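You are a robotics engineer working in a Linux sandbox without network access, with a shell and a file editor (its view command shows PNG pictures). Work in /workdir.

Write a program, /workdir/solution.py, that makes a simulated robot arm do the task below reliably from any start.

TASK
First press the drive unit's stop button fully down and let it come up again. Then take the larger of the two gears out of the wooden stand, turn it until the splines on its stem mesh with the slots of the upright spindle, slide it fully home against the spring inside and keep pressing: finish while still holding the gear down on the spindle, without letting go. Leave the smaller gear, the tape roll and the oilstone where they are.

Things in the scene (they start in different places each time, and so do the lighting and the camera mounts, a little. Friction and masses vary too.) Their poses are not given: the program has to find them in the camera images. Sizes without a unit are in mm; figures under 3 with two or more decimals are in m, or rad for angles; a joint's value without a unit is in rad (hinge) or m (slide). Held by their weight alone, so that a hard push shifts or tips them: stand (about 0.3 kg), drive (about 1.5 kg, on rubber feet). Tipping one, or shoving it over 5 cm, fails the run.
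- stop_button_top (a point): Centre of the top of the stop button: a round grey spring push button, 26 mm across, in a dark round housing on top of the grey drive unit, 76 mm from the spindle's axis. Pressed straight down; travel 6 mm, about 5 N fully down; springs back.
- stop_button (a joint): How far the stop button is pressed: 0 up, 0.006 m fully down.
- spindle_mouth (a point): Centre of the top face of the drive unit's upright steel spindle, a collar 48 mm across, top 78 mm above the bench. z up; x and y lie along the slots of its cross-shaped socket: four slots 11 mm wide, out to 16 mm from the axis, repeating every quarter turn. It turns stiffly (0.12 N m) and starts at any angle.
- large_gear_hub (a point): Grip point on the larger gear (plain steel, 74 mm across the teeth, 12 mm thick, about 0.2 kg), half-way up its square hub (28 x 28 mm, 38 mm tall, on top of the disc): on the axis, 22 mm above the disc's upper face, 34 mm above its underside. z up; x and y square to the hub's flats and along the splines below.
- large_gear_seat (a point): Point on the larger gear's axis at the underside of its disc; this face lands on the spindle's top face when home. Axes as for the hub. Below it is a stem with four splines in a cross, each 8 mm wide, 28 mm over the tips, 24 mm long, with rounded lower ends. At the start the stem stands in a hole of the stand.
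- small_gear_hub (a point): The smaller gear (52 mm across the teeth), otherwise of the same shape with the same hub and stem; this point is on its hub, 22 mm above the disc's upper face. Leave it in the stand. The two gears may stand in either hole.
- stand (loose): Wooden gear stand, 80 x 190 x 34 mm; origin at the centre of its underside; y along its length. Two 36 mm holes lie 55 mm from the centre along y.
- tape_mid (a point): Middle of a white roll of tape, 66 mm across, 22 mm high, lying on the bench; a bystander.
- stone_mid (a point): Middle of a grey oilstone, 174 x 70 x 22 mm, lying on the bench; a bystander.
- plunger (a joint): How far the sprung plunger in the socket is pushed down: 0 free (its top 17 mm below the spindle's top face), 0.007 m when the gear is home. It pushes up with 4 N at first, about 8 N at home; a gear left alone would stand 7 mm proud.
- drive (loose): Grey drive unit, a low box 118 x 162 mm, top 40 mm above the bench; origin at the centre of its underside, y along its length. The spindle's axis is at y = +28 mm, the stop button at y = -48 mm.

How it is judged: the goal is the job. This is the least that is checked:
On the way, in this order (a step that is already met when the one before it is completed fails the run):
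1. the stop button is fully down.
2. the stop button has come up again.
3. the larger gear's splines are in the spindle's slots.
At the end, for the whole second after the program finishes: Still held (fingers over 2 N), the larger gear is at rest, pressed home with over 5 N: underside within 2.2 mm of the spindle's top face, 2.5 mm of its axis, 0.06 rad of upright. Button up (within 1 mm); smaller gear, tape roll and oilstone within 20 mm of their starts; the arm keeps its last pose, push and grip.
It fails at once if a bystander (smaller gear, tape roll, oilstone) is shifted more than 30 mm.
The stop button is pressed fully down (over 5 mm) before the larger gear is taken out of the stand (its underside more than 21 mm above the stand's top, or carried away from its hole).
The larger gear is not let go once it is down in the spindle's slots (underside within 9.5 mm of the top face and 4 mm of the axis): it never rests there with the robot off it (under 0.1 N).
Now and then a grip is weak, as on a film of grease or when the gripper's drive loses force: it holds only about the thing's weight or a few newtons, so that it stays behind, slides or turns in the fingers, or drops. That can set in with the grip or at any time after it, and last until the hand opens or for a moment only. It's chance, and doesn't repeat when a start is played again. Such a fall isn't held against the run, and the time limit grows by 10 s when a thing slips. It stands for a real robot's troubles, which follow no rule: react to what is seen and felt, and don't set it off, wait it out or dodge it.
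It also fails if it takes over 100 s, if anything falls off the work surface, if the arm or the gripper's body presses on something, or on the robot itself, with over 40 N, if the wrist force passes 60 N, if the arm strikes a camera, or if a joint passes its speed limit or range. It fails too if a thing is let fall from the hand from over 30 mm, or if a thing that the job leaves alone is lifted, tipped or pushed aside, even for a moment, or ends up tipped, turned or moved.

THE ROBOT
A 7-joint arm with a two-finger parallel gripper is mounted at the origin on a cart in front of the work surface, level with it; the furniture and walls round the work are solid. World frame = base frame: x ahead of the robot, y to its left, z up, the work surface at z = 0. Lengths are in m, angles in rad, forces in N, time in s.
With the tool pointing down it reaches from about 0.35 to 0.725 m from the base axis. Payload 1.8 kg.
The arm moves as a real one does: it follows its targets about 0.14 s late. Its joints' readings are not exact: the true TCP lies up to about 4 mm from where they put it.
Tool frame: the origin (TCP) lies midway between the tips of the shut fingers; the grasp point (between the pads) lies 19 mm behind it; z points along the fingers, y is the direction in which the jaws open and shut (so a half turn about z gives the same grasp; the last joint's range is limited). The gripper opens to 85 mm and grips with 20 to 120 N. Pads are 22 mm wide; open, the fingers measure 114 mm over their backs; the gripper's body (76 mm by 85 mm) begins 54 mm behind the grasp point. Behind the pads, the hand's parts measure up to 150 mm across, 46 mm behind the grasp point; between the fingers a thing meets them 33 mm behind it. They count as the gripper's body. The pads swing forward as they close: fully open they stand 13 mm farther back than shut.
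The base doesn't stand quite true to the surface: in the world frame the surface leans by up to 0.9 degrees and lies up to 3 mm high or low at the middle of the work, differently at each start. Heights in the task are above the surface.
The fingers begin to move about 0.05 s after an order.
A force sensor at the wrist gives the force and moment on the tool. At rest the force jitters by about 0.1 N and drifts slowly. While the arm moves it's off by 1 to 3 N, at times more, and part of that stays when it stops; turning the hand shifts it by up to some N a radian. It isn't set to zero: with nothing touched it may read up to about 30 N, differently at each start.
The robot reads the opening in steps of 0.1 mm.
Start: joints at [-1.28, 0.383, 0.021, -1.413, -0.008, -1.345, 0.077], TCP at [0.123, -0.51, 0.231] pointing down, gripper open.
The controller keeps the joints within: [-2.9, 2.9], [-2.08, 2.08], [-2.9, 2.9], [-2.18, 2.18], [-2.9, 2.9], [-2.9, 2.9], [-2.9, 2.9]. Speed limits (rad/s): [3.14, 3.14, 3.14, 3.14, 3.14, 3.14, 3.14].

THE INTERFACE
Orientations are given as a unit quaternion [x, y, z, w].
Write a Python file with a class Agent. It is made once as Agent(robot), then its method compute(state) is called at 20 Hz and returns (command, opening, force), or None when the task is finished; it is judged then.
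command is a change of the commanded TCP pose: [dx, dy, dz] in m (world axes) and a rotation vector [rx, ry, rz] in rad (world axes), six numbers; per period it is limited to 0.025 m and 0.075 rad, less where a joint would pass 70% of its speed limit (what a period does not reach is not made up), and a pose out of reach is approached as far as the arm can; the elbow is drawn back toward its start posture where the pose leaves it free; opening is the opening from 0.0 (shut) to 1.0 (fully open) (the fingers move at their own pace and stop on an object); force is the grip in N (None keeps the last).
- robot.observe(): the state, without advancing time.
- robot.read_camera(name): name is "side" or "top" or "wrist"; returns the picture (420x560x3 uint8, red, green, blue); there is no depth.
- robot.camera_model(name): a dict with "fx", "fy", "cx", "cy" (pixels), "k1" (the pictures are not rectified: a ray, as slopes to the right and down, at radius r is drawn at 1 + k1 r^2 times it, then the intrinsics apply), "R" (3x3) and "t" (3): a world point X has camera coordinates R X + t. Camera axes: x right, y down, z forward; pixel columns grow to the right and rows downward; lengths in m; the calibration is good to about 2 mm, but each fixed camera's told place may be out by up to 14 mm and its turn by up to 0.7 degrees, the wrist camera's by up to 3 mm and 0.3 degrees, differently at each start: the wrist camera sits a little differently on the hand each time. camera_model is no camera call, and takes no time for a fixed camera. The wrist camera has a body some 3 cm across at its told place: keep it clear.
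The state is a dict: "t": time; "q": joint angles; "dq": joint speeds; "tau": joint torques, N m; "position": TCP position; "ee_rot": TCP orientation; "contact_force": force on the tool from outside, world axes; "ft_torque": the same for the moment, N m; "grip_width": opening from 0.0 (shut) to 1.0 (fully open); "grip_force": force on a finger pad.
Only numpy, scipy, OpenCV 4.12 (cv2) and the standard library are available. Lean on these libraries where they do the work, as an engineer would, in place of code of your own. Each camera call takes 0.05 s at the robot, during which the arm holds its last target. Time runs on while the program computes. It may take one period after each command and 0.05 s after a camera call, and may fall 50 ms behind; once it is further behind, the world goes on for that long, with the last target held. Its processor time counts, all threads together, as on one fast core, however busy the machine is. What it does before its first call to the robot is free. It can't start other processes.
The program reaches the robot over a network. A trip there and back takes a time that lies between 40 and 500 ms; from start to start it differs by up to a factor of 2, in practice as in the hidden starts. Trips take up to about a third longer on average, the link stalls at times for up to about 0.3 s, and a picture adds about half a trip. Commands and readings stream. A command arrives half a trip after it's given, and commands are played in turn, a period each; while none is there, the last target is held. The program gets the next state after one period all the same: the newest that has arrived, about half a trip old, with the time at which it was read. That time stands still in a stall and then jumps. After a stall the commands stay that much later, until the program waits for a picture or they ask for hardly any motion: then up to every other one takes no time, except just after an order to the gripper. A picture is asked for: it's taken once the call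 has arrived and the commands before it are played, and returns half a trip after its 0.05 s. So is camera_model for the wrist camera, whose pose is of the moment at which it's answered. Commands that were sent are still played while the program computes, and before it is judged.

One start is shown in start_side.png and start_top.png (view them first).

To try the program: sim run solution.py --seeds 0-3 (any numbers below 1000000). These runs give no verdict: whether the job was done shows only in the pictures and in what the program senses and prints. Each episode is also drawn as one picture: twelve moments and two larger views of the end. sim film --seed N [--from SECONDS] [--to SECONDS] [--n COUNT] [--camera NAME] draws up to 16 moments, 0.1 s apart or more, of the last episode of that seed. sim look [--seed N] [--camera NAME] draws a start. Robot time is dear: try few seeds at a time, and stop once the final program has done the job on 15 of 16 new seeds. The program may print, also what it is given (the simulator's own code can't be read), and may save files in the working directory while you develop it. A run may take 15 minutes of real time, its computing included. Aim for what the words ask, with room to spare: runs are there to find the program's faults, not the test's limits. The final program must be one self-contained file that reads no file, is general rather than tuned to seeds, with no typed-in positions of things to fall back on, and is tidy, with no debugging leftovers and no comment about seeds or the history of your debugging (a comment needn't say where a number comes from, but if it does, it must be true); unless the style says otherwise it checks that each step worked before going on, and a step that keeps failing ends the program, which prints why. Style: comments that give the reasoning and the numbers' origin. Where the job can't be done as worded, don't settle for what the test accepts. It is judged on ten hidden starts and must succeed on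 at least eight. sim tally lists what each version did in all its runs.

View /workdir/start_side.png

View /workdir/start_top.png

```bash
cd /workdir; ls -la; sim --help; sim run --help; sim look --help; sim film --help; nproc; python3 -c "import numpy, scipy, cv2; print(numpy.__version__, scipy.__version__, cv2.__version__)"
```

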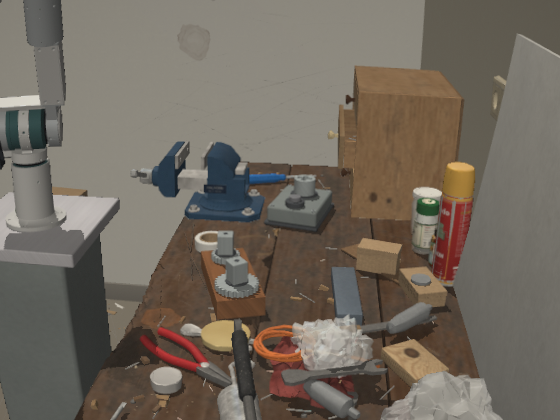

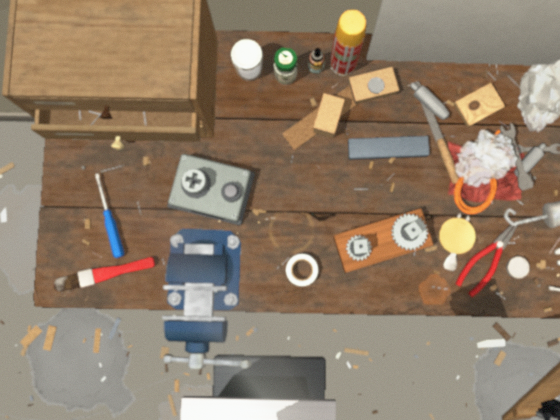

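```text
total 636
drwxr-xr-x  3 agent agent   4096 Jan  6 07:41 .
drwxr-xr-x 23 root  root    4096 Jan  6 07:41 ..
drwxr-xr-x  2 agent agent   4096 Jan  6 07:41 pics
-rw-r--r--  1 agent agent 261716 Jan  1  1970 start_side.png
-rw-r--r--  1 agent agent 372945 Jan  1  1970 start_top.png
usage: sim [-h] {run,look,film,tally} ...

positional arguments:
  {run,look,film,tally}

options:
  -h, --help            show this help message and exit
usage: sim run [-h] [--seeds SEEDS] [--film] program

positional arguments:
  program

options:
  -h, --help     show this help message and exit
  --seeds SEEDS
  --film
usage: sim look [-h] [--seed SEED] [--camera CAMERA]

options:
  -h, --help       show this help message and exit
  --seed SEED
  --camera CAMERA
usage: sim film [-h] [--seed SEED] [--from START] [--to STOP] [--n N]
                [--camera CAMERA]

options:
  -h, --help       show this help message and exit
  --seed SEED
  --from START
  --to STOP
  --n N
  --camera CAMERA
4
2.3.5 1.16.1 4.12.0
```

```bash
cd /workdir; for s in 0 1 2 3 4 5; do sim look --seed $s --camera top; done; sim look --seed 0 --camera wrist; sim look --seed 1; ls pics; sim tally
```

```text
picture: /workdir/pics/look_1.png
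picture: /workdir/pics/look_2.png
picture: /workdir/pics/look_3.png
picture: /workdir/pics/look_4.png
picture: /workdir/pics/look_5.png
picture: /workdir/pics/look_6.png
picture: /workdir/pics/look_7.png
picture: /workdir/pics/look_8.png
look_1.png
look_2.png
look_3.png
look_4.png
look_5.png
look_6.png
look_7.png
look_8.png
no runs yet
```

```bash
cd /workdir; python3 -c "
import cv2,numpy as np
I=[cv2.imread(f'pics/look_{i}.png') for i in range(1,9)]
print([i.shape for i in I])
cv2.imwrite('m.png',np.vstack([np.hstack(I[0:3]),np.hstack(I[3:6])]))
"
```

View /workdir/m.png

View /workdir/pics/look_7.png

View /workdir/pics/look_8.png

```text
[(420, 560, 3), (420, 560, 3), (420, 560, 3), (420, 560, 3), (420, 560, 3), (420, 560, 3), (420, 560, 3), (420, 560, 3)]
```

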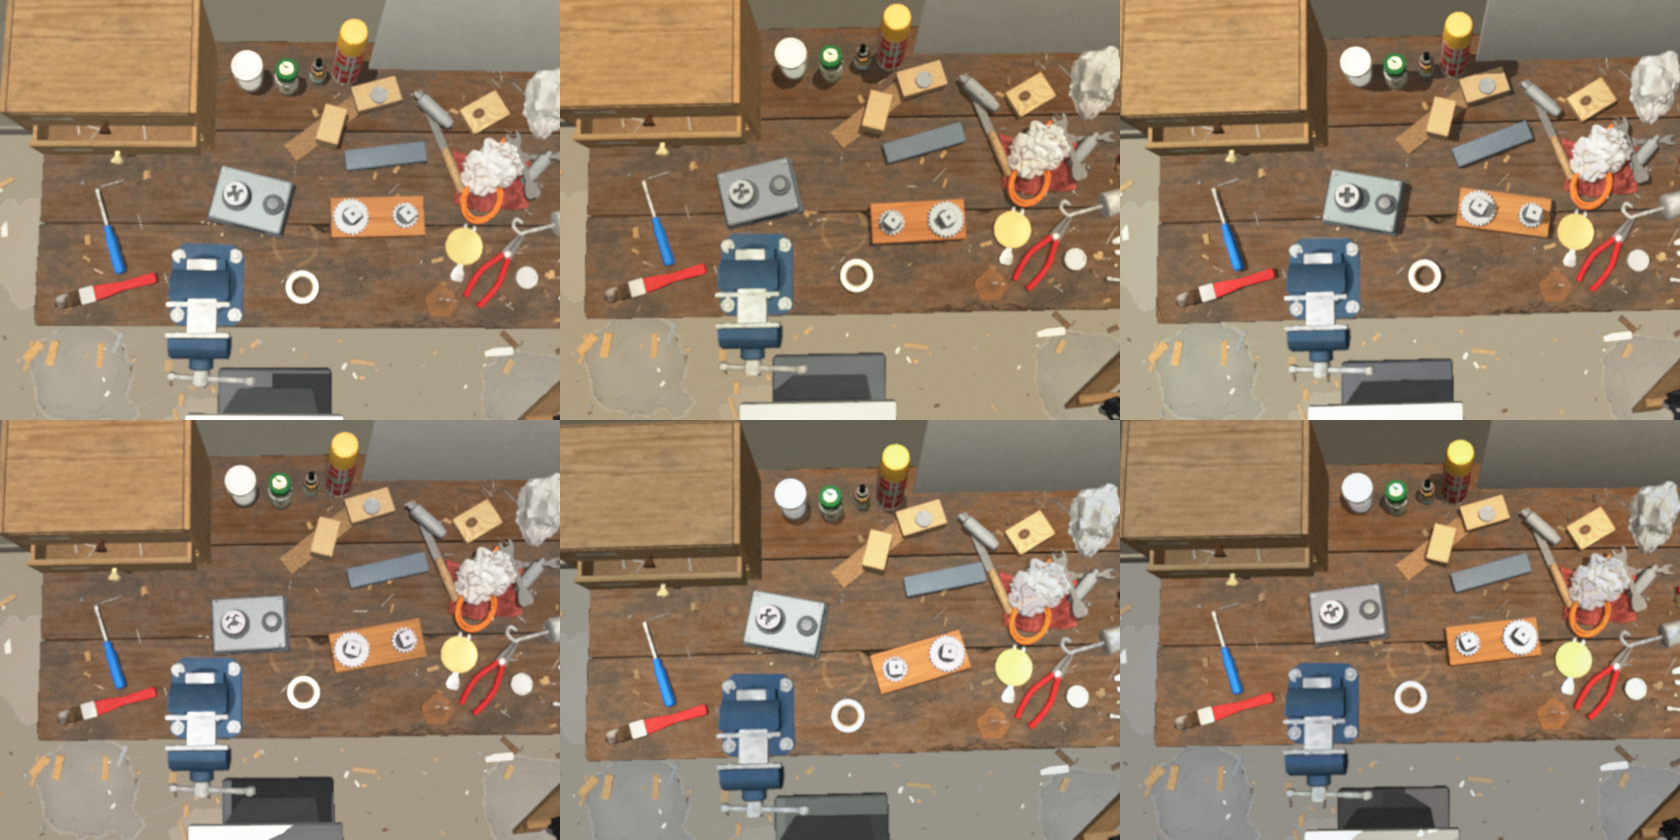

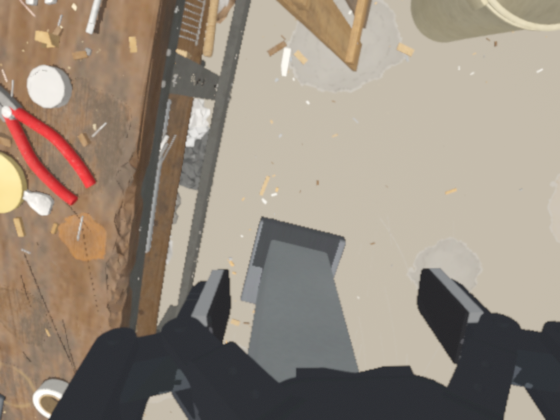

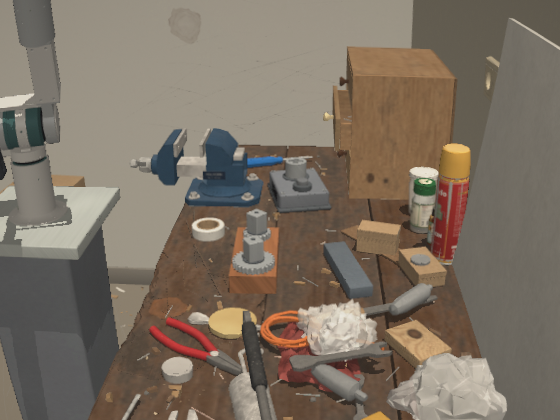

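```bash
mkdir -p /workdir/dev /workdir/data; cd /workdir; cat > dev/p0.py <<'E'
import numpy as np, pickle, time
np.set_printoptions(precision=4, suppress=True)
class Agent:
    def __init__(s, robot):
        s.r=robot; s.n=0
        st=robot.observe(); print(st)
        d={}
        for c in ('top','side','wrist'):
            m=robot.camera_model(c); print(c,m); print('pos',-np.array(m['R']).T@np.array(m['t']))
            d[c]=(robot.read_camera(c),m)
            print(robot.observe()['t'])
        pickle.dump((d,st),open('/workdir/data/p0.pkl','wb'))
    def compute(s,st):
        s.n+=1
        print(s.n,st['t'],st['position'],st['grip_width'],st['contact_force'])
        if s.n>30: return None
        return ([0,0,0.005 if s.n<10 else 0,0,0,0],0.0,None)
E
sim run dev/p0.py --seeds 0; ls data pics
```

```text
seed 0: ran (5.92 s)
  peaks (forces smoothed over 0.04 s; joint_speed as a share of its limit): {'wrist_N': 0.81, 'joint_speed': 0.08}
  printed:
    {'t': 0.0, 'q': array([-1.277 ,  0.3833,  0.0257, -1.4173,  0.004 , -1.3455,  0.0722]), 'dq': array([-0.002 , -0.001 , -0.0014, -0.0001, -0.0012,  0.0018,  0.0005]), 'tau': array([ -0.3567, -22.1456,  -0.8485,   7.3482,  -0.3883,  -0.0019,
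             0.0128]), 'position': array([ 0.1293, -0.507 ,  0.2293]), 'ee_rot': array([ 0.7882, -0.6154,  0.0019, -0.0068]), 'contact_force': array([  6.5618,  12.829 , -21.5024]), 'ft_torque': array([ 0.4297, -0.0089,  0.1244]), 'grip_force': 0.0, 'grip_width': 0.9993676814988289}
    top {'fx': 663.6505068369078, 'fy': 663.6505068369078, 'cx': 294.60239455369344, 'cy': 213.1477280869772, 'k1': -0.04071827179468182, 'R': array([[-0.003 , -1.    , -0.007 ],
           [-0.9915,  0.0039, -0.1301],
           [ 0.1301,  0.0065, -0.9915]]), 't': array([-0.0572,  0.5654,  1.3228])}
    pos [ 0.3883 -0.068   1.3847]
    0.525
    side {'fx': 670.5752750290739, 'fy': 670.5752750290739, 'cx': 270.9490887451623, 'cy': 207.953474507455, 'k1': -0.2933841582698201, 'R': array([[ 0.9983,  0.0511, -0.0264],
           [-0.0057, -0.3703, -0.9289],
           [-0.0573,  0.9275, -0.3694]]), 't': array([-0.527 ,  0.0474,  1.4453])}
    pos [ 0.6091 -1.296   0.564 ]
    1.2833
    wrist {'fx': 323.13040922588647, 'fy': 323.13040922588647, 'cx': 284.5483207935426, 'cy': 209.62000627314777, 'k1': -0.07628703965930311, 'R': array([[-0.9702, -0.2418, -0.0141],
           [-0.2353,  0.927 ,  0.2921],
           [-0.0575,  0.2867, -0.9563]]), 't': array([0.0231, 0.4624, 0.5305])}
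    pos [ 0.1618 -0.5752  0.3725]
    2.6083
    1 2.6083 [ 0.1293 -0.507   0.2293] 0.9993676814988289 [  6.7499  12.8605 -21.6862]
    2 2.6583 [ 0.1293 -0.507   0.2293] 0.9993676814988289 [  6.7047  12.9098 -21.6121]
    3 2.7417 [ 0.1292 -0.507   0.2293] 0.9993676814988289 [  6.6609  12.8473 -21.7013]
    4 2.7917 [ 0.1293 -0.507   0.2293] 0.9993676814988289 [  6.7033  12.974  -21.6737]
    5 2.825 [ 0.1293 -0.507   0.2293] 0.9993676814988289 [  6.6885  12.8681 -21.6954]
    6 2.85 [ 0.1292 -0.507   0.2293] 0.9993676814988289 [  6.6118  12.8274 -21.6734]
    7 2.9 [ 0.1292 -0.507   0.2293] 0.9993676814988289 [  6.7691  12.8231 -21.6596]
    8 2.95 [ 0.1292 -0.507   0.2293] 0.9993676814988289 [  6.6817  12.8951 -21.6848]
    9 3.0667 [ 0.1292 -0.507   0.2293] 0.9993676814988289 [  6.6691  12.8867 -21.6361]
    10 3.1167 [ 0.1292 -0.507   0.2293] 0.9993676814988289 [  6.7872  12.803  -21.6984]
    11 3.1167 [ 0.1292 -0.507   0.2293] 0.9993676814988289 [  6.7872  12.803  -21.6984]
    12 3.15 [ 0.1292 -0.507   0.2293] 0.9993676814988289 [  6.7744  12.8616 -21.8156]
    13 3.2 [ 0.1292 -0.507   0.2295] 0.9603044496487119 [  6.6215  12.6592 -22.246 ]
    14 3.25 [ 0.129  -0.5067  0.2312] 0.8838056206088991 [  6.8958  12.9881 -22.3153]
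    15 3.3 [ 0.1279 -0.5071  0.235 ] 0.8040515222482434 [  6.8098  12.8986 -22.1637]
    16 3.35 [ 0.1263 -0.5081  0.2399] 0.7194145199063231 [  6.1663  12.2009 -21.6006]
    17 3.4 [ 0.1254 -0.5087  0.245 ] 0.6331498829039812 [  6.1475  12.6213 -21.3416]
    18 3.4917 [ 0.1241 -0.5095  0.2541] 0.4687587822014051 [  6.5767  13.2889 -21.9192]
    19 3.5417 [ 0.1234 -0.5098  0.2591] 0.37761124121779854 [  6.7292  12.8344 -22.4018]
    20 3.6167 [ 0.1227 -0.5103  0.2661] 0.2360070257611241 [  6.2591  12.7139 -21.4379]
    21 3.6667 [ 0.1226 -0.5105  0.2689] 0.14323185011709602 [  6.3182  12.7473 -21.4187]
    22 3.7167 [ 0.1229 -0.5101  0.2708] 0.053711943793911004 [  6.4049  12.9729 -21.9805]
    23 3.7667 [ 0.123  -0.5102  0.2731] 0.0016276346604215456 [  6.6825  12.8412 -21.2632]
    24 3.8167 [ 0.1228 -0.5104  0.2748] 0.0 [  6.8993  12.8901 -21.2488]
    25 3.8667 [ 0.1227 -0.5104  0.2755] 0.0 [  6.5006  12.8513 -21.5086]
    26 3.8667 [ 0.1227 -0.5104  0.2755] 0.0 [  6.5006  12.8513 -21.5086]
    27 3.9 [ 0.1227 -0.5104  0.2757] 0.0 [  6.5352  12.7521 -21.6732]
    28 3.95 [ 0.1228 -0.5103  0.2759] 0.0 [  6.538   12.9978 -21.6274]
    29 4.0 [ 0.1228 -0.5103  0.276 ] 0.0 [  6.3512  13.0691 -21.6394]
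    30 4.0917 [ 0.1227 -0.5104  0.2761] 0.0 [  6.4499  13.0643 -21.5898]
    31 4.1417 [ 0.1227 -0.5104  0.2761] 0.0 [  6.4104  12.8934 -21.6501]
seed 0 drawn, picture: /workdir/pics/film_1_0.png
1 run
data:
p0.pkl

pics:
film_1_0.png
look_1.png
look_2.png
look_3.png
look_4.png
look_5.png
look_6.png
look_7.png
look_8.png
```

```bash
cd /workdir; cat > dev/r0.py <<'E'
import pickle,cv2,numpy as np
from scipy.spatial.transform import Rotation as Ro
d,st=pickle.load(open('data/p0.pkl','rb'))
img,m=d['top']
def proj(m,X):
    c=X@m['R'].T+m['t']; s=c[...,:2]/c[...,2:]; s=s*(1+m['k1']*(s**2).sum(-1,keepdims=True))
    return s*[m['fx'],m['fy']]+[m['cx'],m['cy']]
xs=np.arange(0.9,0.25,-0.001); ys=np.arange(0.4,-0.6,-0.001)
X=np.stack(np.broadcast_arrays(xs[:,None],ys[None,:],0.045),-1)
p=proj(m,X).astype(np.float32)
o=cv2.remap(img,p,None,cv2.INTER_CUBIC)[...,::-1].copy()
for x in np.arange(0.3,0.9,0.1): cv2.putText(o,'%.1f'%x,(0,int((0.9-x)*1000)),0,0.5,(0,255,0))
for y in np.arange(-0.5,0.4,0.1): cv2.putText(o,'|%.1f'%y,(int((0.4-y)*1000),640),0,0.5,(0,255,0))
cv2.imwrite('m.png',o)
w=d['wrist'][1]; R=Ro.from_quat(st['ee_rot']).as_matrix()
print(R.T@(-w['R'].T@w['t']-st['position']), R.T@w['R'].T)
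E
python3 dev/r0.py
```

View /workdir/m.png

```text
[ 0.07320739 -0.01689636 -0.14338468] [[-6.44339685e-04 -9.57934538e-01 -2.86986071e-01]
 [ 9.99999298e-01 -3.31923430e-04 -1.13726187e-03]
 [ 9.94165021e-04 -2.86986602e-01  9.57934080e-01]]
```

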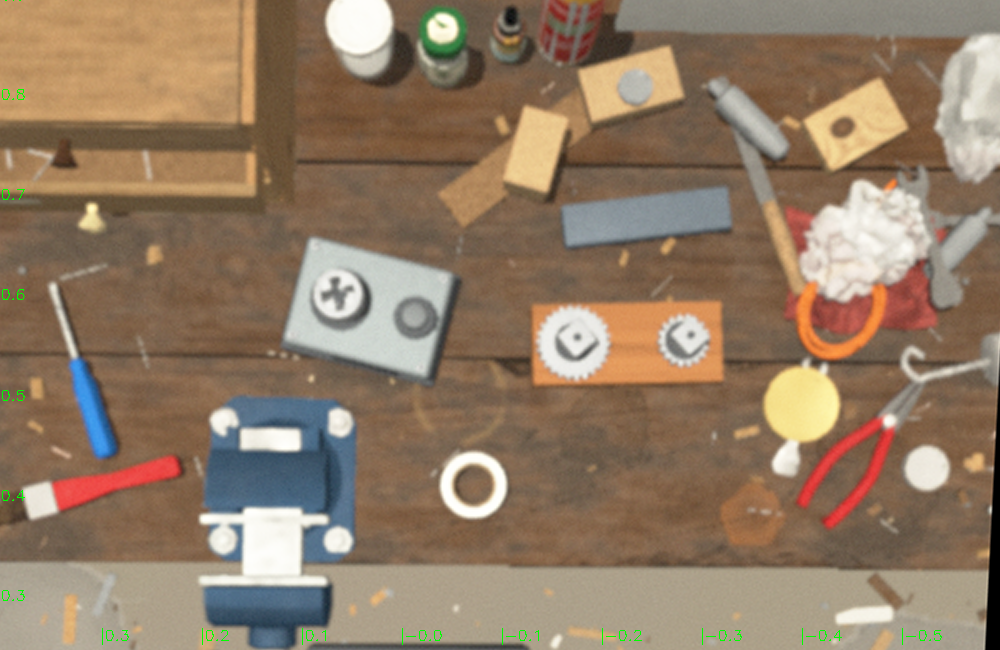

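```bash
cd /workdir; cat > dev/p1.py <<'E'
import numpy as np, pickle, time
from scipy.spatial.transform import Rotation as Ro
np.set_printoptions(precision=4, suppress=True, linewidth=160)
def down(yaw): return Ro.from_euler('z',yaw)*Ro.from_euler('x',np.pi)
class Agent:
    def __init__(s, robot):
        s.r=robot; s.g=s.run(); s.log=[]; s.pics=[]; s.op=1.0
        s.p=np.array([0.123,-0.51,0.231]); s.R=Ro.from_quat(robot.observe()['ee_rot'])
    def compute(s,st):
        s.st=st; s.log.append((dict(st),s.p.copy(),s.R.as_quat()))
        c=next(s.g,None)
        if c is None:
            pickle.dump((s.pics,s.log),open('/workdir/data/p1.pkl','wb')); return None
        return (c,s.op,None)
    def move(s,p,R,v=0.3,w=1.0):
        p=np.array(p); d=p-s.p; r=(R*s.R.inv()).as_rotvec()
        n=int(max(np.linalg.norm(d)/v*1.5,np.linalg.norm(r)/w*1.5,0.4)/0.05)+1
        u=np.linspace(0,1,n+1); u=3*u**2-2*u**3
        for du in np.diff(u):
            s.p=s.p+d*du; s.R=Ro.from_rotvec(r*du)*s.R
            yield np.r_[d*du,r*du]
    def wait(s,T):
        for i in range(int(T/0.05)): yield np.zeros(6)
    def pic(s):
        yield from s.wait(0.4)
        im=s.r.read_camera('wrist'); st=s.r.observe(); m=s.r.camera_model('wrist')
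        s.pics.append((im,m,st))
        R=Ro.from_quat(st['ee_rot'])
        print('%.2f'%st['t'],(st['position']-s.p)*1000,(R*s.R.inv()).as_rotvec(),st['contact_force'],st['q'], R.inv().apply(-m['R'].T@m['t']-st['position'])*1000)
    def run(s):
        g=np.array([0.557,-0.173]); sp=np.array([0.6,0.063]); b=np.array([0.582,-0.014])
        yield from s.pic()
        for c,z,yaw in [(g,0.2,0),(g,0.13,0),(g,0.13,-1.3),(g,0.13,1.3),((sp+b)/2,0.2,0),((sp+b)/2,0.13,0),(sp,0.13,0),(sp,0.13,-1.3),(b,0.13,1.3)]:
            o=down(yaw).apply([-0.02,0,0])[:2]
            yield from s.move([*(c+o),z],down(yaw))
            yield from s.pic()
        s.op=0
        yield from s.wait(0.8)
        yield from s.pic()
E
sim run dev/p1.py --seeds 0; python3 -c "
import pickle,cv2,numpy as np
P,L=pickle.load(open('data/p1.pkl','rb'))
I=[p[0][...,::-1] for p in P[1:]]
cv2.imwrite('m.png',np.vstack([np.hstack(I[0:3]),np.hstack(I[3:6]),np.hstack([I[6],I[7],I[9]])]))"
```

View /workdir/m.png

```text
seed 0: ran (39.5 s)
  peaks (forces smoothed over 0.04 s; joint_speed as a share of its limit): {'wrist_N': 2.8, 'joint_speed': 0.39}
  printed:
    0.97 [ 6.2252  2.9492 -1.6545] [-0.0001  0.0001 -0.    ] [  6.505   12.6662 -21.5346] [-1.277   0.3833  0.0257 -1.4173  0.0039 -1.3455  0.0722] [  73.2111  -16.9098 -143.3676]
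    5.43 [-0.4181  0.825   0.2978] [-0.013  -0.0041 -0.0072] [  6.0168  12.6589 -21.6416] [-0.4249  0.4495  0.2809 -1.4017 -0.1379 -1.302  -0.1271] [  71.9113  -12.5769 -143.1821]
    7.63 [-0.795  -0.2851 -0.0064] [-0.013  -0.0044 -0.0088] [  6.2141  12.6654 -21.4703] [-0.3726  0.5124  0.197  -1.5029 -0.1195 -1.1304 -0.1408] [  73.1683  -16.8366 -143.2697]
    11.38 [ 1.5132 -0.7982 -0.3211] [-0.0095  0.0085 -0.0094] [  6.3877  12.721  -21.5863] [-0.159   0.5845 -0.0701 -1.3963  0.03   -1.1685  1.0803] [  72.7158  -15.6356 -143.889 ]
    17.12 [0.0665 0.596  0.2951] [ 0.0022 -0.0141 -0.0063] [  6.1976  12.1794 -21.0688] [-0.4468  0.5457  0.267  -1.447  -0.1446 -1.1551 -1.4535] [  72.2317  -16.8866 -143.3026]
    20.87 [-0.0889 -0.3537  0.2339] [-0.0133 -0.0058 -0.0108] [  6.1445  12.7489 -21.4695] [ 0.1154  0.5052 -0.0023 -1.3169 -0.0133 -1.3154  0.1278] [  73.2254  -16.8365 -143.3151]
    23.20 [-0.4406 -0.6991  0.3887] [-0.0132 -0.0055 -0.0101] [  5.9153  12.8719 -21.3534] [ 0.1144  0.5574 -0.0017 -1.4329 -0.0142 -1.1474  0.1292] [  73.2515  -17.6329 -143.301 ]
    25.47 [-0.4091  1.3955  0.2141] [-0.014  -0.0059 -0.0051] [  6.3242  12.6837 -21.4074] [ 0.1695  0.58    0.0191 -1.3931 -0.0275 -1.1655  0.2017] [  73.4653  -14.8894 -143.2732]
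    29.34 [-0.0424 -0.407   0.1649] [-0.0088  0.0113 -0.0092] [  6.5597  13.0425 -21.3484] [ 0.2731  0.6558 -0.1257 -1.2791  0.0743 -1.224   1.4566] [  73.205   -16.5946 -143.5019]
    35.01 [-0.2119  0.6533  0.699 ] [ 0.0018 -0.0148 -0.0058] [  6.3806  12.0288 -21.6074] [-0.1537  0.5318  0.2445 -1.4685 -0.1343 -1.1428 -1.1816] [  72.3555  -16.544  -142.9235]
    37.48 [-0.3499 -0.4653  0.2841] [ 0.0017 -0.0141 -0.0091] [  6.207   12.1181 -21.4165] [-0.1031  0.5406  0.1656 -1.4528 -0.0922 -1.1417 -1.2141] [  73.1857  -16.9011 -143.3705]
seed 0 drawn, picture: /workdir/pics/film_2_0.png
1 run
```

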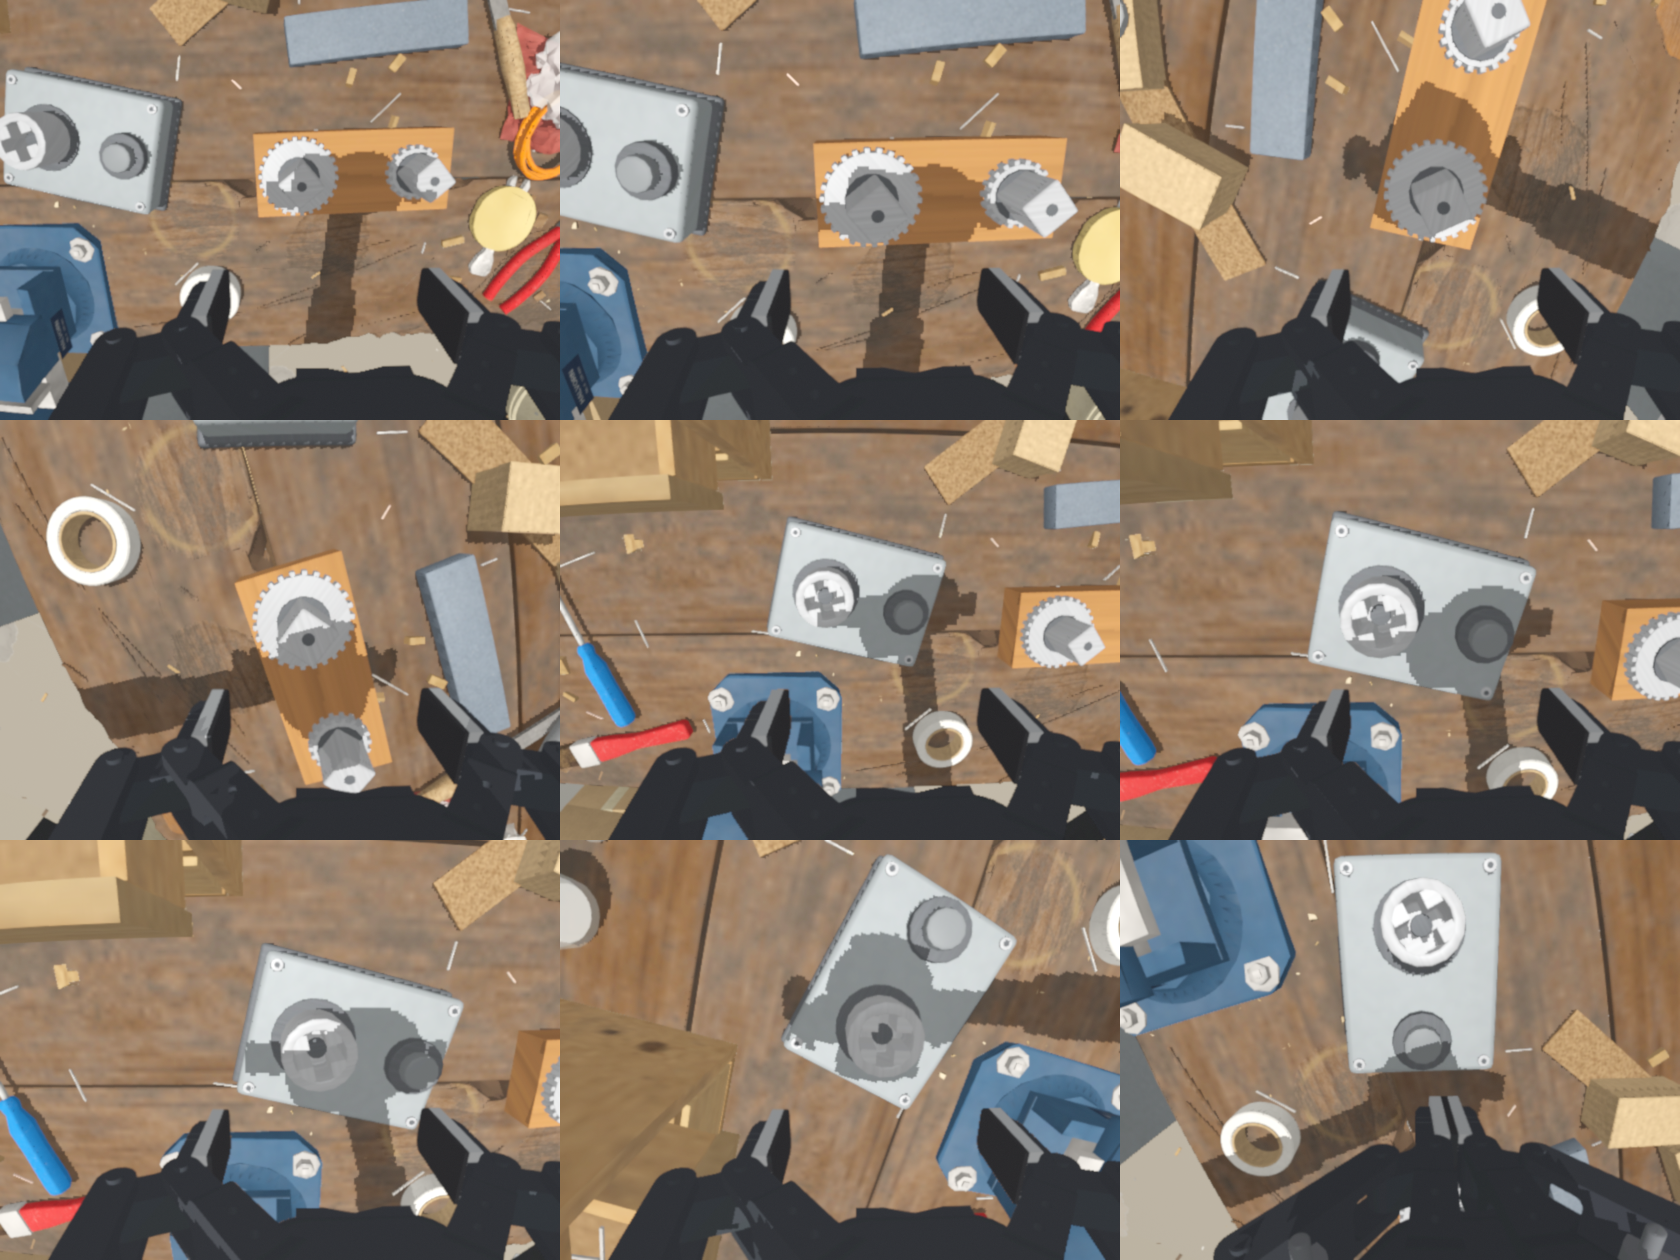

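```bash
cd /workdir; python3 -c "import matplotlib; print(matplotlib.__version__)"; python3 -c "
import pickle,cv2,numpy as np
np.set_printoptions(precision=2, suppress=True, linewidth=160)
P,L=pickle.load(open('data/p1.pkl','rb'))
for st,p,q in L:
    if 3.5<st['t']<8 or 22<st['t']<27: print('%.2f'%st['t'],(st['position']-p)*1000,st['position']*1000,st['contact_force'],np.abs(st['dq']).max().round(3))
def cr(i,x,y,r=70): return cv2.resize(P[i][0][y-r:y+r,x-r:x+r,::-1],None,fx=4,fy=4,interpolation=cv2.INTER_CUBIC)
cv2.imwrite('m.png',np.vstack([np.hstack([cr(2,310,195),cr(2,470,195),cr(4,305,200)]),np.hstack([cr(10,300,85),cr(8,325,195),cr(2,85,170)])]))
"
```

View /workdir/m.png

```text
3.52 [-133.62 -109.16   12.28] [ 342.95 -331.35  216.81] [  6.81  12.61 -21.67] 0.476
3.60 [-125.09 -100.06   10.93] [ 359.66 -315.59  214.84] [  5.76  12.87 -22.79] 0.419
3.65 [-122.76  -94.9     9.93] [ 369.7  -304.15  213.26] [  7.54  15.86 -22.27] 0.273
3.70 [-127.18  -97.55    9.95] [ 372.48 -300.94  212.74] [  5.16  14.1  -21.31] 0.516
3.75 [-129.11 -103.     10.32] [ 377.23 -300.96  212.62] [  5.79  12.07 -21.23] 0.318
3.80 [-129.35 -104.98   10.04] [ 383.08 -297.98  211.87] [  5.62  11.25 -21.89] 0.525
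3.85 [-126.15 -103.44    9.93] [ 391.79 -291.96  211.36] [  5.89  10.31 -20.75] 0.381
3.87 [-126.48 -103.37    9.93] [ 396.33 -287.93  210.99] [  6.34  11.82 -21.2 ] 0.398
3.88 [-126.09 -102.44    9.73] [ 400.91 -283.58  210.47] [  6.94  12.63 -21.75] 0.427
3.93 [-117.38  -94.09    8.82] [ 413.14 -272.37  209.31] [  5.54  13.48 -22.69] 0.445
3.98 [-107.97  -86.17    8.47] [ 425.34 -262.17  208.75] [  5.4   12.79 -20.74] 0.497
4.08 [-88.48 -69.25   7.04] [ 446.86 -243.61  207.16] [  7.21  13.7  -21.  ] 0.384
4.12 [-81.3  -64.84   6.68] [ 455.28 -238.19  206.71] [  6.13  11.58 -21.71] 0.356
4.19 [-70.64 -56.58   5.78] [ 466.36 -229.58  205.78] [  6.66  12.15 -21.43] 0.342
4.24 [-62.65 -50.47   5.07] [ 474.35 -223.47  205.07] [  6.33  12.26 -21.15] 0.329
4.29 [-54.72 -44.27   4.48] [ 482.28 -217.27  204.48] [  5.96  12.85 -21.44] 0.314
4.32 [-50.89 -41.16   4.17] [ 486.11 -214.16  204.17] [  6.21  12.82 -21.52] 0.305
4.37 [-43.46 -35.06   3.62] [ 493.54 -208.06  203.62] [  5.47  13.   -21.97] 0.288
4.42 [-36.2  -29.08   3.13] [ 500.8  -202.08  203.13] [  5.48  13.15 -21.43] 0.27
4.50 [-25.2  -20.15   2.33] [ 511.8  -193.15  202.33] [  6.33  12.88 -21.97] 0.237
4.55 [-19.45 -15.38   1.87] [ 517.55 -188.38  201.87] [  6.82  13.51 -22.1 ] 0.216
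4.60 [-14.39 -11.11   1.44] [ 522.61 -184.11  201.44] [  6.61  13.14 -21.6 ] 0.195
6.02 [-2.01 -3.13  2.65] [ 534.99 -176.13  200.25] [  6.07  12.87 -21.55] 0.011
6.07 [-1.9  -2.91  9.13] [ 535.1  -175.91  200.3 ] [  6.13  12.79 -21.39] 0.015
6.09 [-1.84 -2.7  18.46] [ 535.16 -175.7   200.31] [  6.16  12.77 -21.55] 0.017
6.09 [-1.84 -2.7  29.5 ] [ 535.16 -175.7   200.31] [  6.16  12.77 -21.55] 0.017
6.13 [-1.69 -2.21 41.07] [ 535.31 -175.21  200.26] [  5.82  12.61 -21.72] 0.034
6.18 [-1.45 -1.56 52.11] [ 535.55 -174.56  200.26] [  5.95  12.82 -21.44] 0.029
6.23 [-1.26 -1.22 61.45] [ 535.74 -174.22  200.28] [  6.02  12.57 -21.46] 0.013
6.38 [-1.13 -0.9  67.87] [ 535.87 -173.9   200.27] [  6.19  12.78 -21.69] 0.008
6.44 [-1.14 -0.96 70.29] [ 535.86 -173.96  200.29] [  6.03  12.75 -21.57] 0.001
6.49 [-1.13 -0.9  70.27] [ 535.87 -173.9   200.27] [  6.07  12.73 -21.68] 0.009
6.54 [-1.08 -0.9  70.26] [ 535.92 -173.9   200.26] [  5.91  12.75 -21.37] 0.01
6.54 [-1.08 -0.9  70.26] [ 535.92 -173.9   200.26] [  5.91  12.75 -21.37] 0.01
6.57 [-0.99 -1.01 70.15] [ 536.01 -174.01  200.15] [  5.81  12.58 -21.33] 0.019
6.62 [ 0.19 -1.55 69.19] [ 537.19 -174.55  199.19] [  5.86  13.29 -20.49] 0.227
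6.67 [ 2.23 -3.08 65.71] [ 539.23 -176.08  195.71] [  6.8   12.12 -19.96] 0.396
6.79 [ 1.93 -2.65 44.09] [ 538.93 -175.65  174.09] [  5.95  12.29 -21.36] 0.437
6.84 [ 1.32 -2.35 33.54] [ 538.32 -175.35  163.54] [  6.42  12.29 -21.03] 0.455
22.07 [ 0.66 -0.81 67.21] [571.66  23.69 197.21] [  6.28  12.64 -19.91] 0.22
22.12 [ 0.88 -0.87 62.02] [571.88  23.63 192.02] [  6.5   12.36 -20.2 ] 0.337
22.15 [ 0.84 -0.69 56.83] [571.84  23.81 186.83] [  6.13  12.82 -21.1 ] 0.396
22.15 [ 0.84 -0.69 56.83] [571.84  23.81 186.83] [  6.13  12.82 -21.1 ] 0.396
22.15 [ 0.84 -0.69 56.83] [571.84  23.81 186.83] [  6.13  12.82 -21.1 ] 0.396
23.67 [-0.68 -1.35  0.3 ] [570.62  24.47 130.3 ] [  5.98  12.78 -21.47] 0.007
23.72 [-1.5 -5.   0.3] [570.63  24.36 130.3 ] [  6.02  12.79 -21.3 ] 0.007
23.77 [ -2.69 -10.25   0.31] [570.64  24.23 130.31] [  6.06  12.74 -21.32] 0.003
23.81 [ -4.12 -16.38   0.3 ] [570.64  24.18 130.3 ] [  6.1   12.71 -21.41] 0.002
23.88 [ -5.61 -22.82   0.31] [570.64  24.13 130.31] [  6.11  12.74 -21.46] 0.002
23.93 [ -7.02 -28.94   0.31] [570.64  24.08 130.31] [  6.16  12.7  -21.5 ] 0.002
24.00 [ -8.22 -34.09   0.31] [570.64  24.05 130.31] [  5.98  12.68 -21.45] 0.001
24.05 [ -9.05 -37.63   0.31] [570.64  24.05 130.31] [  6.13  12.77 -21.51] 0.001
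24.06 [ -9.36 -38.95   0.31] [570.64  24.05 130.31] [  6.09  12.71 -21.49] 0.002
24.06 [ -9.36 -38.95   0.31] [570.64  24.05 130.31] [  6.09  12.71 -21.49] 0.002
24.06 [ -9.36 -38.95   0.31] [570.64  24.05 130.31] [  6.09  12.71 -21.49] 0.002
24.06 [ -9.36 -38.95   0.31] [570.64  24.05 130.31] [  6.09  12.71 -21.49] 0.002
24.27 [ -9.33 -38.97   0.29] [570.67  24.03 130.29] [  6.11  12.67 -21.25] 0.029
24.32 [ -9.33 -38.89  -0.07] [570.67  24.11 129.93] [  5.99  12.36 -20.88] 0.075
24.38 [ -9.39 -38.1   -0.88] [570.61  24.9  129.12] [  6.07  12.77 -21.16] 0.125
24.39 [ -9.52 -37.72  -1.22] [570.48  25.28 128.78] [  5.68  12.57 -21.59] 0.143
24.44 [ -9.67 -36.69  -1.64] [570.33  26.31 128.36] [  4.59  10.53 -21.53] 0.178
26.02 [-0.31 -0.35  0.13] [579.72  62.68 130.13] [  6.04  12.76 -21.34] 0.004
26.08 [-0.36 -0.58  0.16] [579.75  62.56 130.16] [  6.03  12.75 -21.21] 0.002
26.13 [-0.5  -0.73  0.14] [579.73  62.58 130.14] [  6.02  12.74 -21.44] 0.003
26.18 [-0.67 -0.96  0.15] [579.74  62.58 130.15] [  6.08  12.79 -21.3 ] 0.001
26.18 [-0.89 -1.25  0.15] [579.74  62.58 130.15] [  6.08  12.79 -21.3 ] 0.001
26.23 [-1.15 -1.61  0.14] [579.74  62.56 130.14] [  6.05  12.76 -21.29] 0.002
26.27 [-1.45 -2.01  0.15] [579.74  62.56 130.15] [  5.98  12.65 -21.33] 0.001
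26.38 [-1.79 -2.43  0.15] [579.74  62.58 130.15] [  6.15  12.7  -21.3 ] 0.002
26.43 [-2.15 -2.93  0.15] [579.74  62.55 130.15] [  6.03  12.65 -21.44] 0.001
26.48 [-2.55 -3.44  0.14] [579.74  62.57 130.14] [  5.97  12.64 -21.36] 0.002
26.52 [-2.98 -3.99  0.14] [579.73  62.58 130.14] [  5.99  12.81 -21.3 ] 0.001
26.57 [-3.43 -4.6   0.14] [579.74  62.56 130.14] [  6.05  12.68 -21.35] 0.002
26.62 [-3.9  -5.23  0.15] [579.74  62.56 130.15] [  6.04  12.61 -21.29] 0.02
26.68 [-4.47 -5.87  0.14] [579.65  62.56 130.14] [  5.91  12.86 -21.39] 0.075
26.73 [-4.99 -6.49  0.29] [579.65  62.61 130.29] [  5.86  12.52 -21.59] 0.126
26.77 [-5.21 -7.06  0.59] [579.94  62.72 130.59] [  5.92  12.61 -21.57] 0.178
26.79 [-5.66 -7.71  0.71] [580.03  62.78 130.71] [  5.73  12.79 -21.47] 0.202
26.84 [-5.96 -8.4   0.88] [580.27  62.8  130.88] [  5.46  12.64 -21.31] 0.272
26.89 [-6.35 -9.06  0.84] [580.43  62.85 130.84] [  5.93  13.02 -21.62] 0.343
26.92 [-6.81 -9.7   0.81] [580.52  62.94 130.81] [  6.    12.92 -21.63] 0.378
26.92 [ -7.35 -10.42   0.81] [580.52  62.94 130.81] [  6.    12.92 -21.63] 0.378
26.92 [ -7.9  -11.14   0.81] [580.52  62.94 130.81] [  6.    12.92 -21.63] 0.378
Traceback (most recent call last):
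  File "<string>", line 1, in <module>
    import matplotlib; print(matplotlib.__version__)
    ^^^^^^^^^^^^^^^^^
ModuleNotFoundError: No module named 'matplotlib'
```

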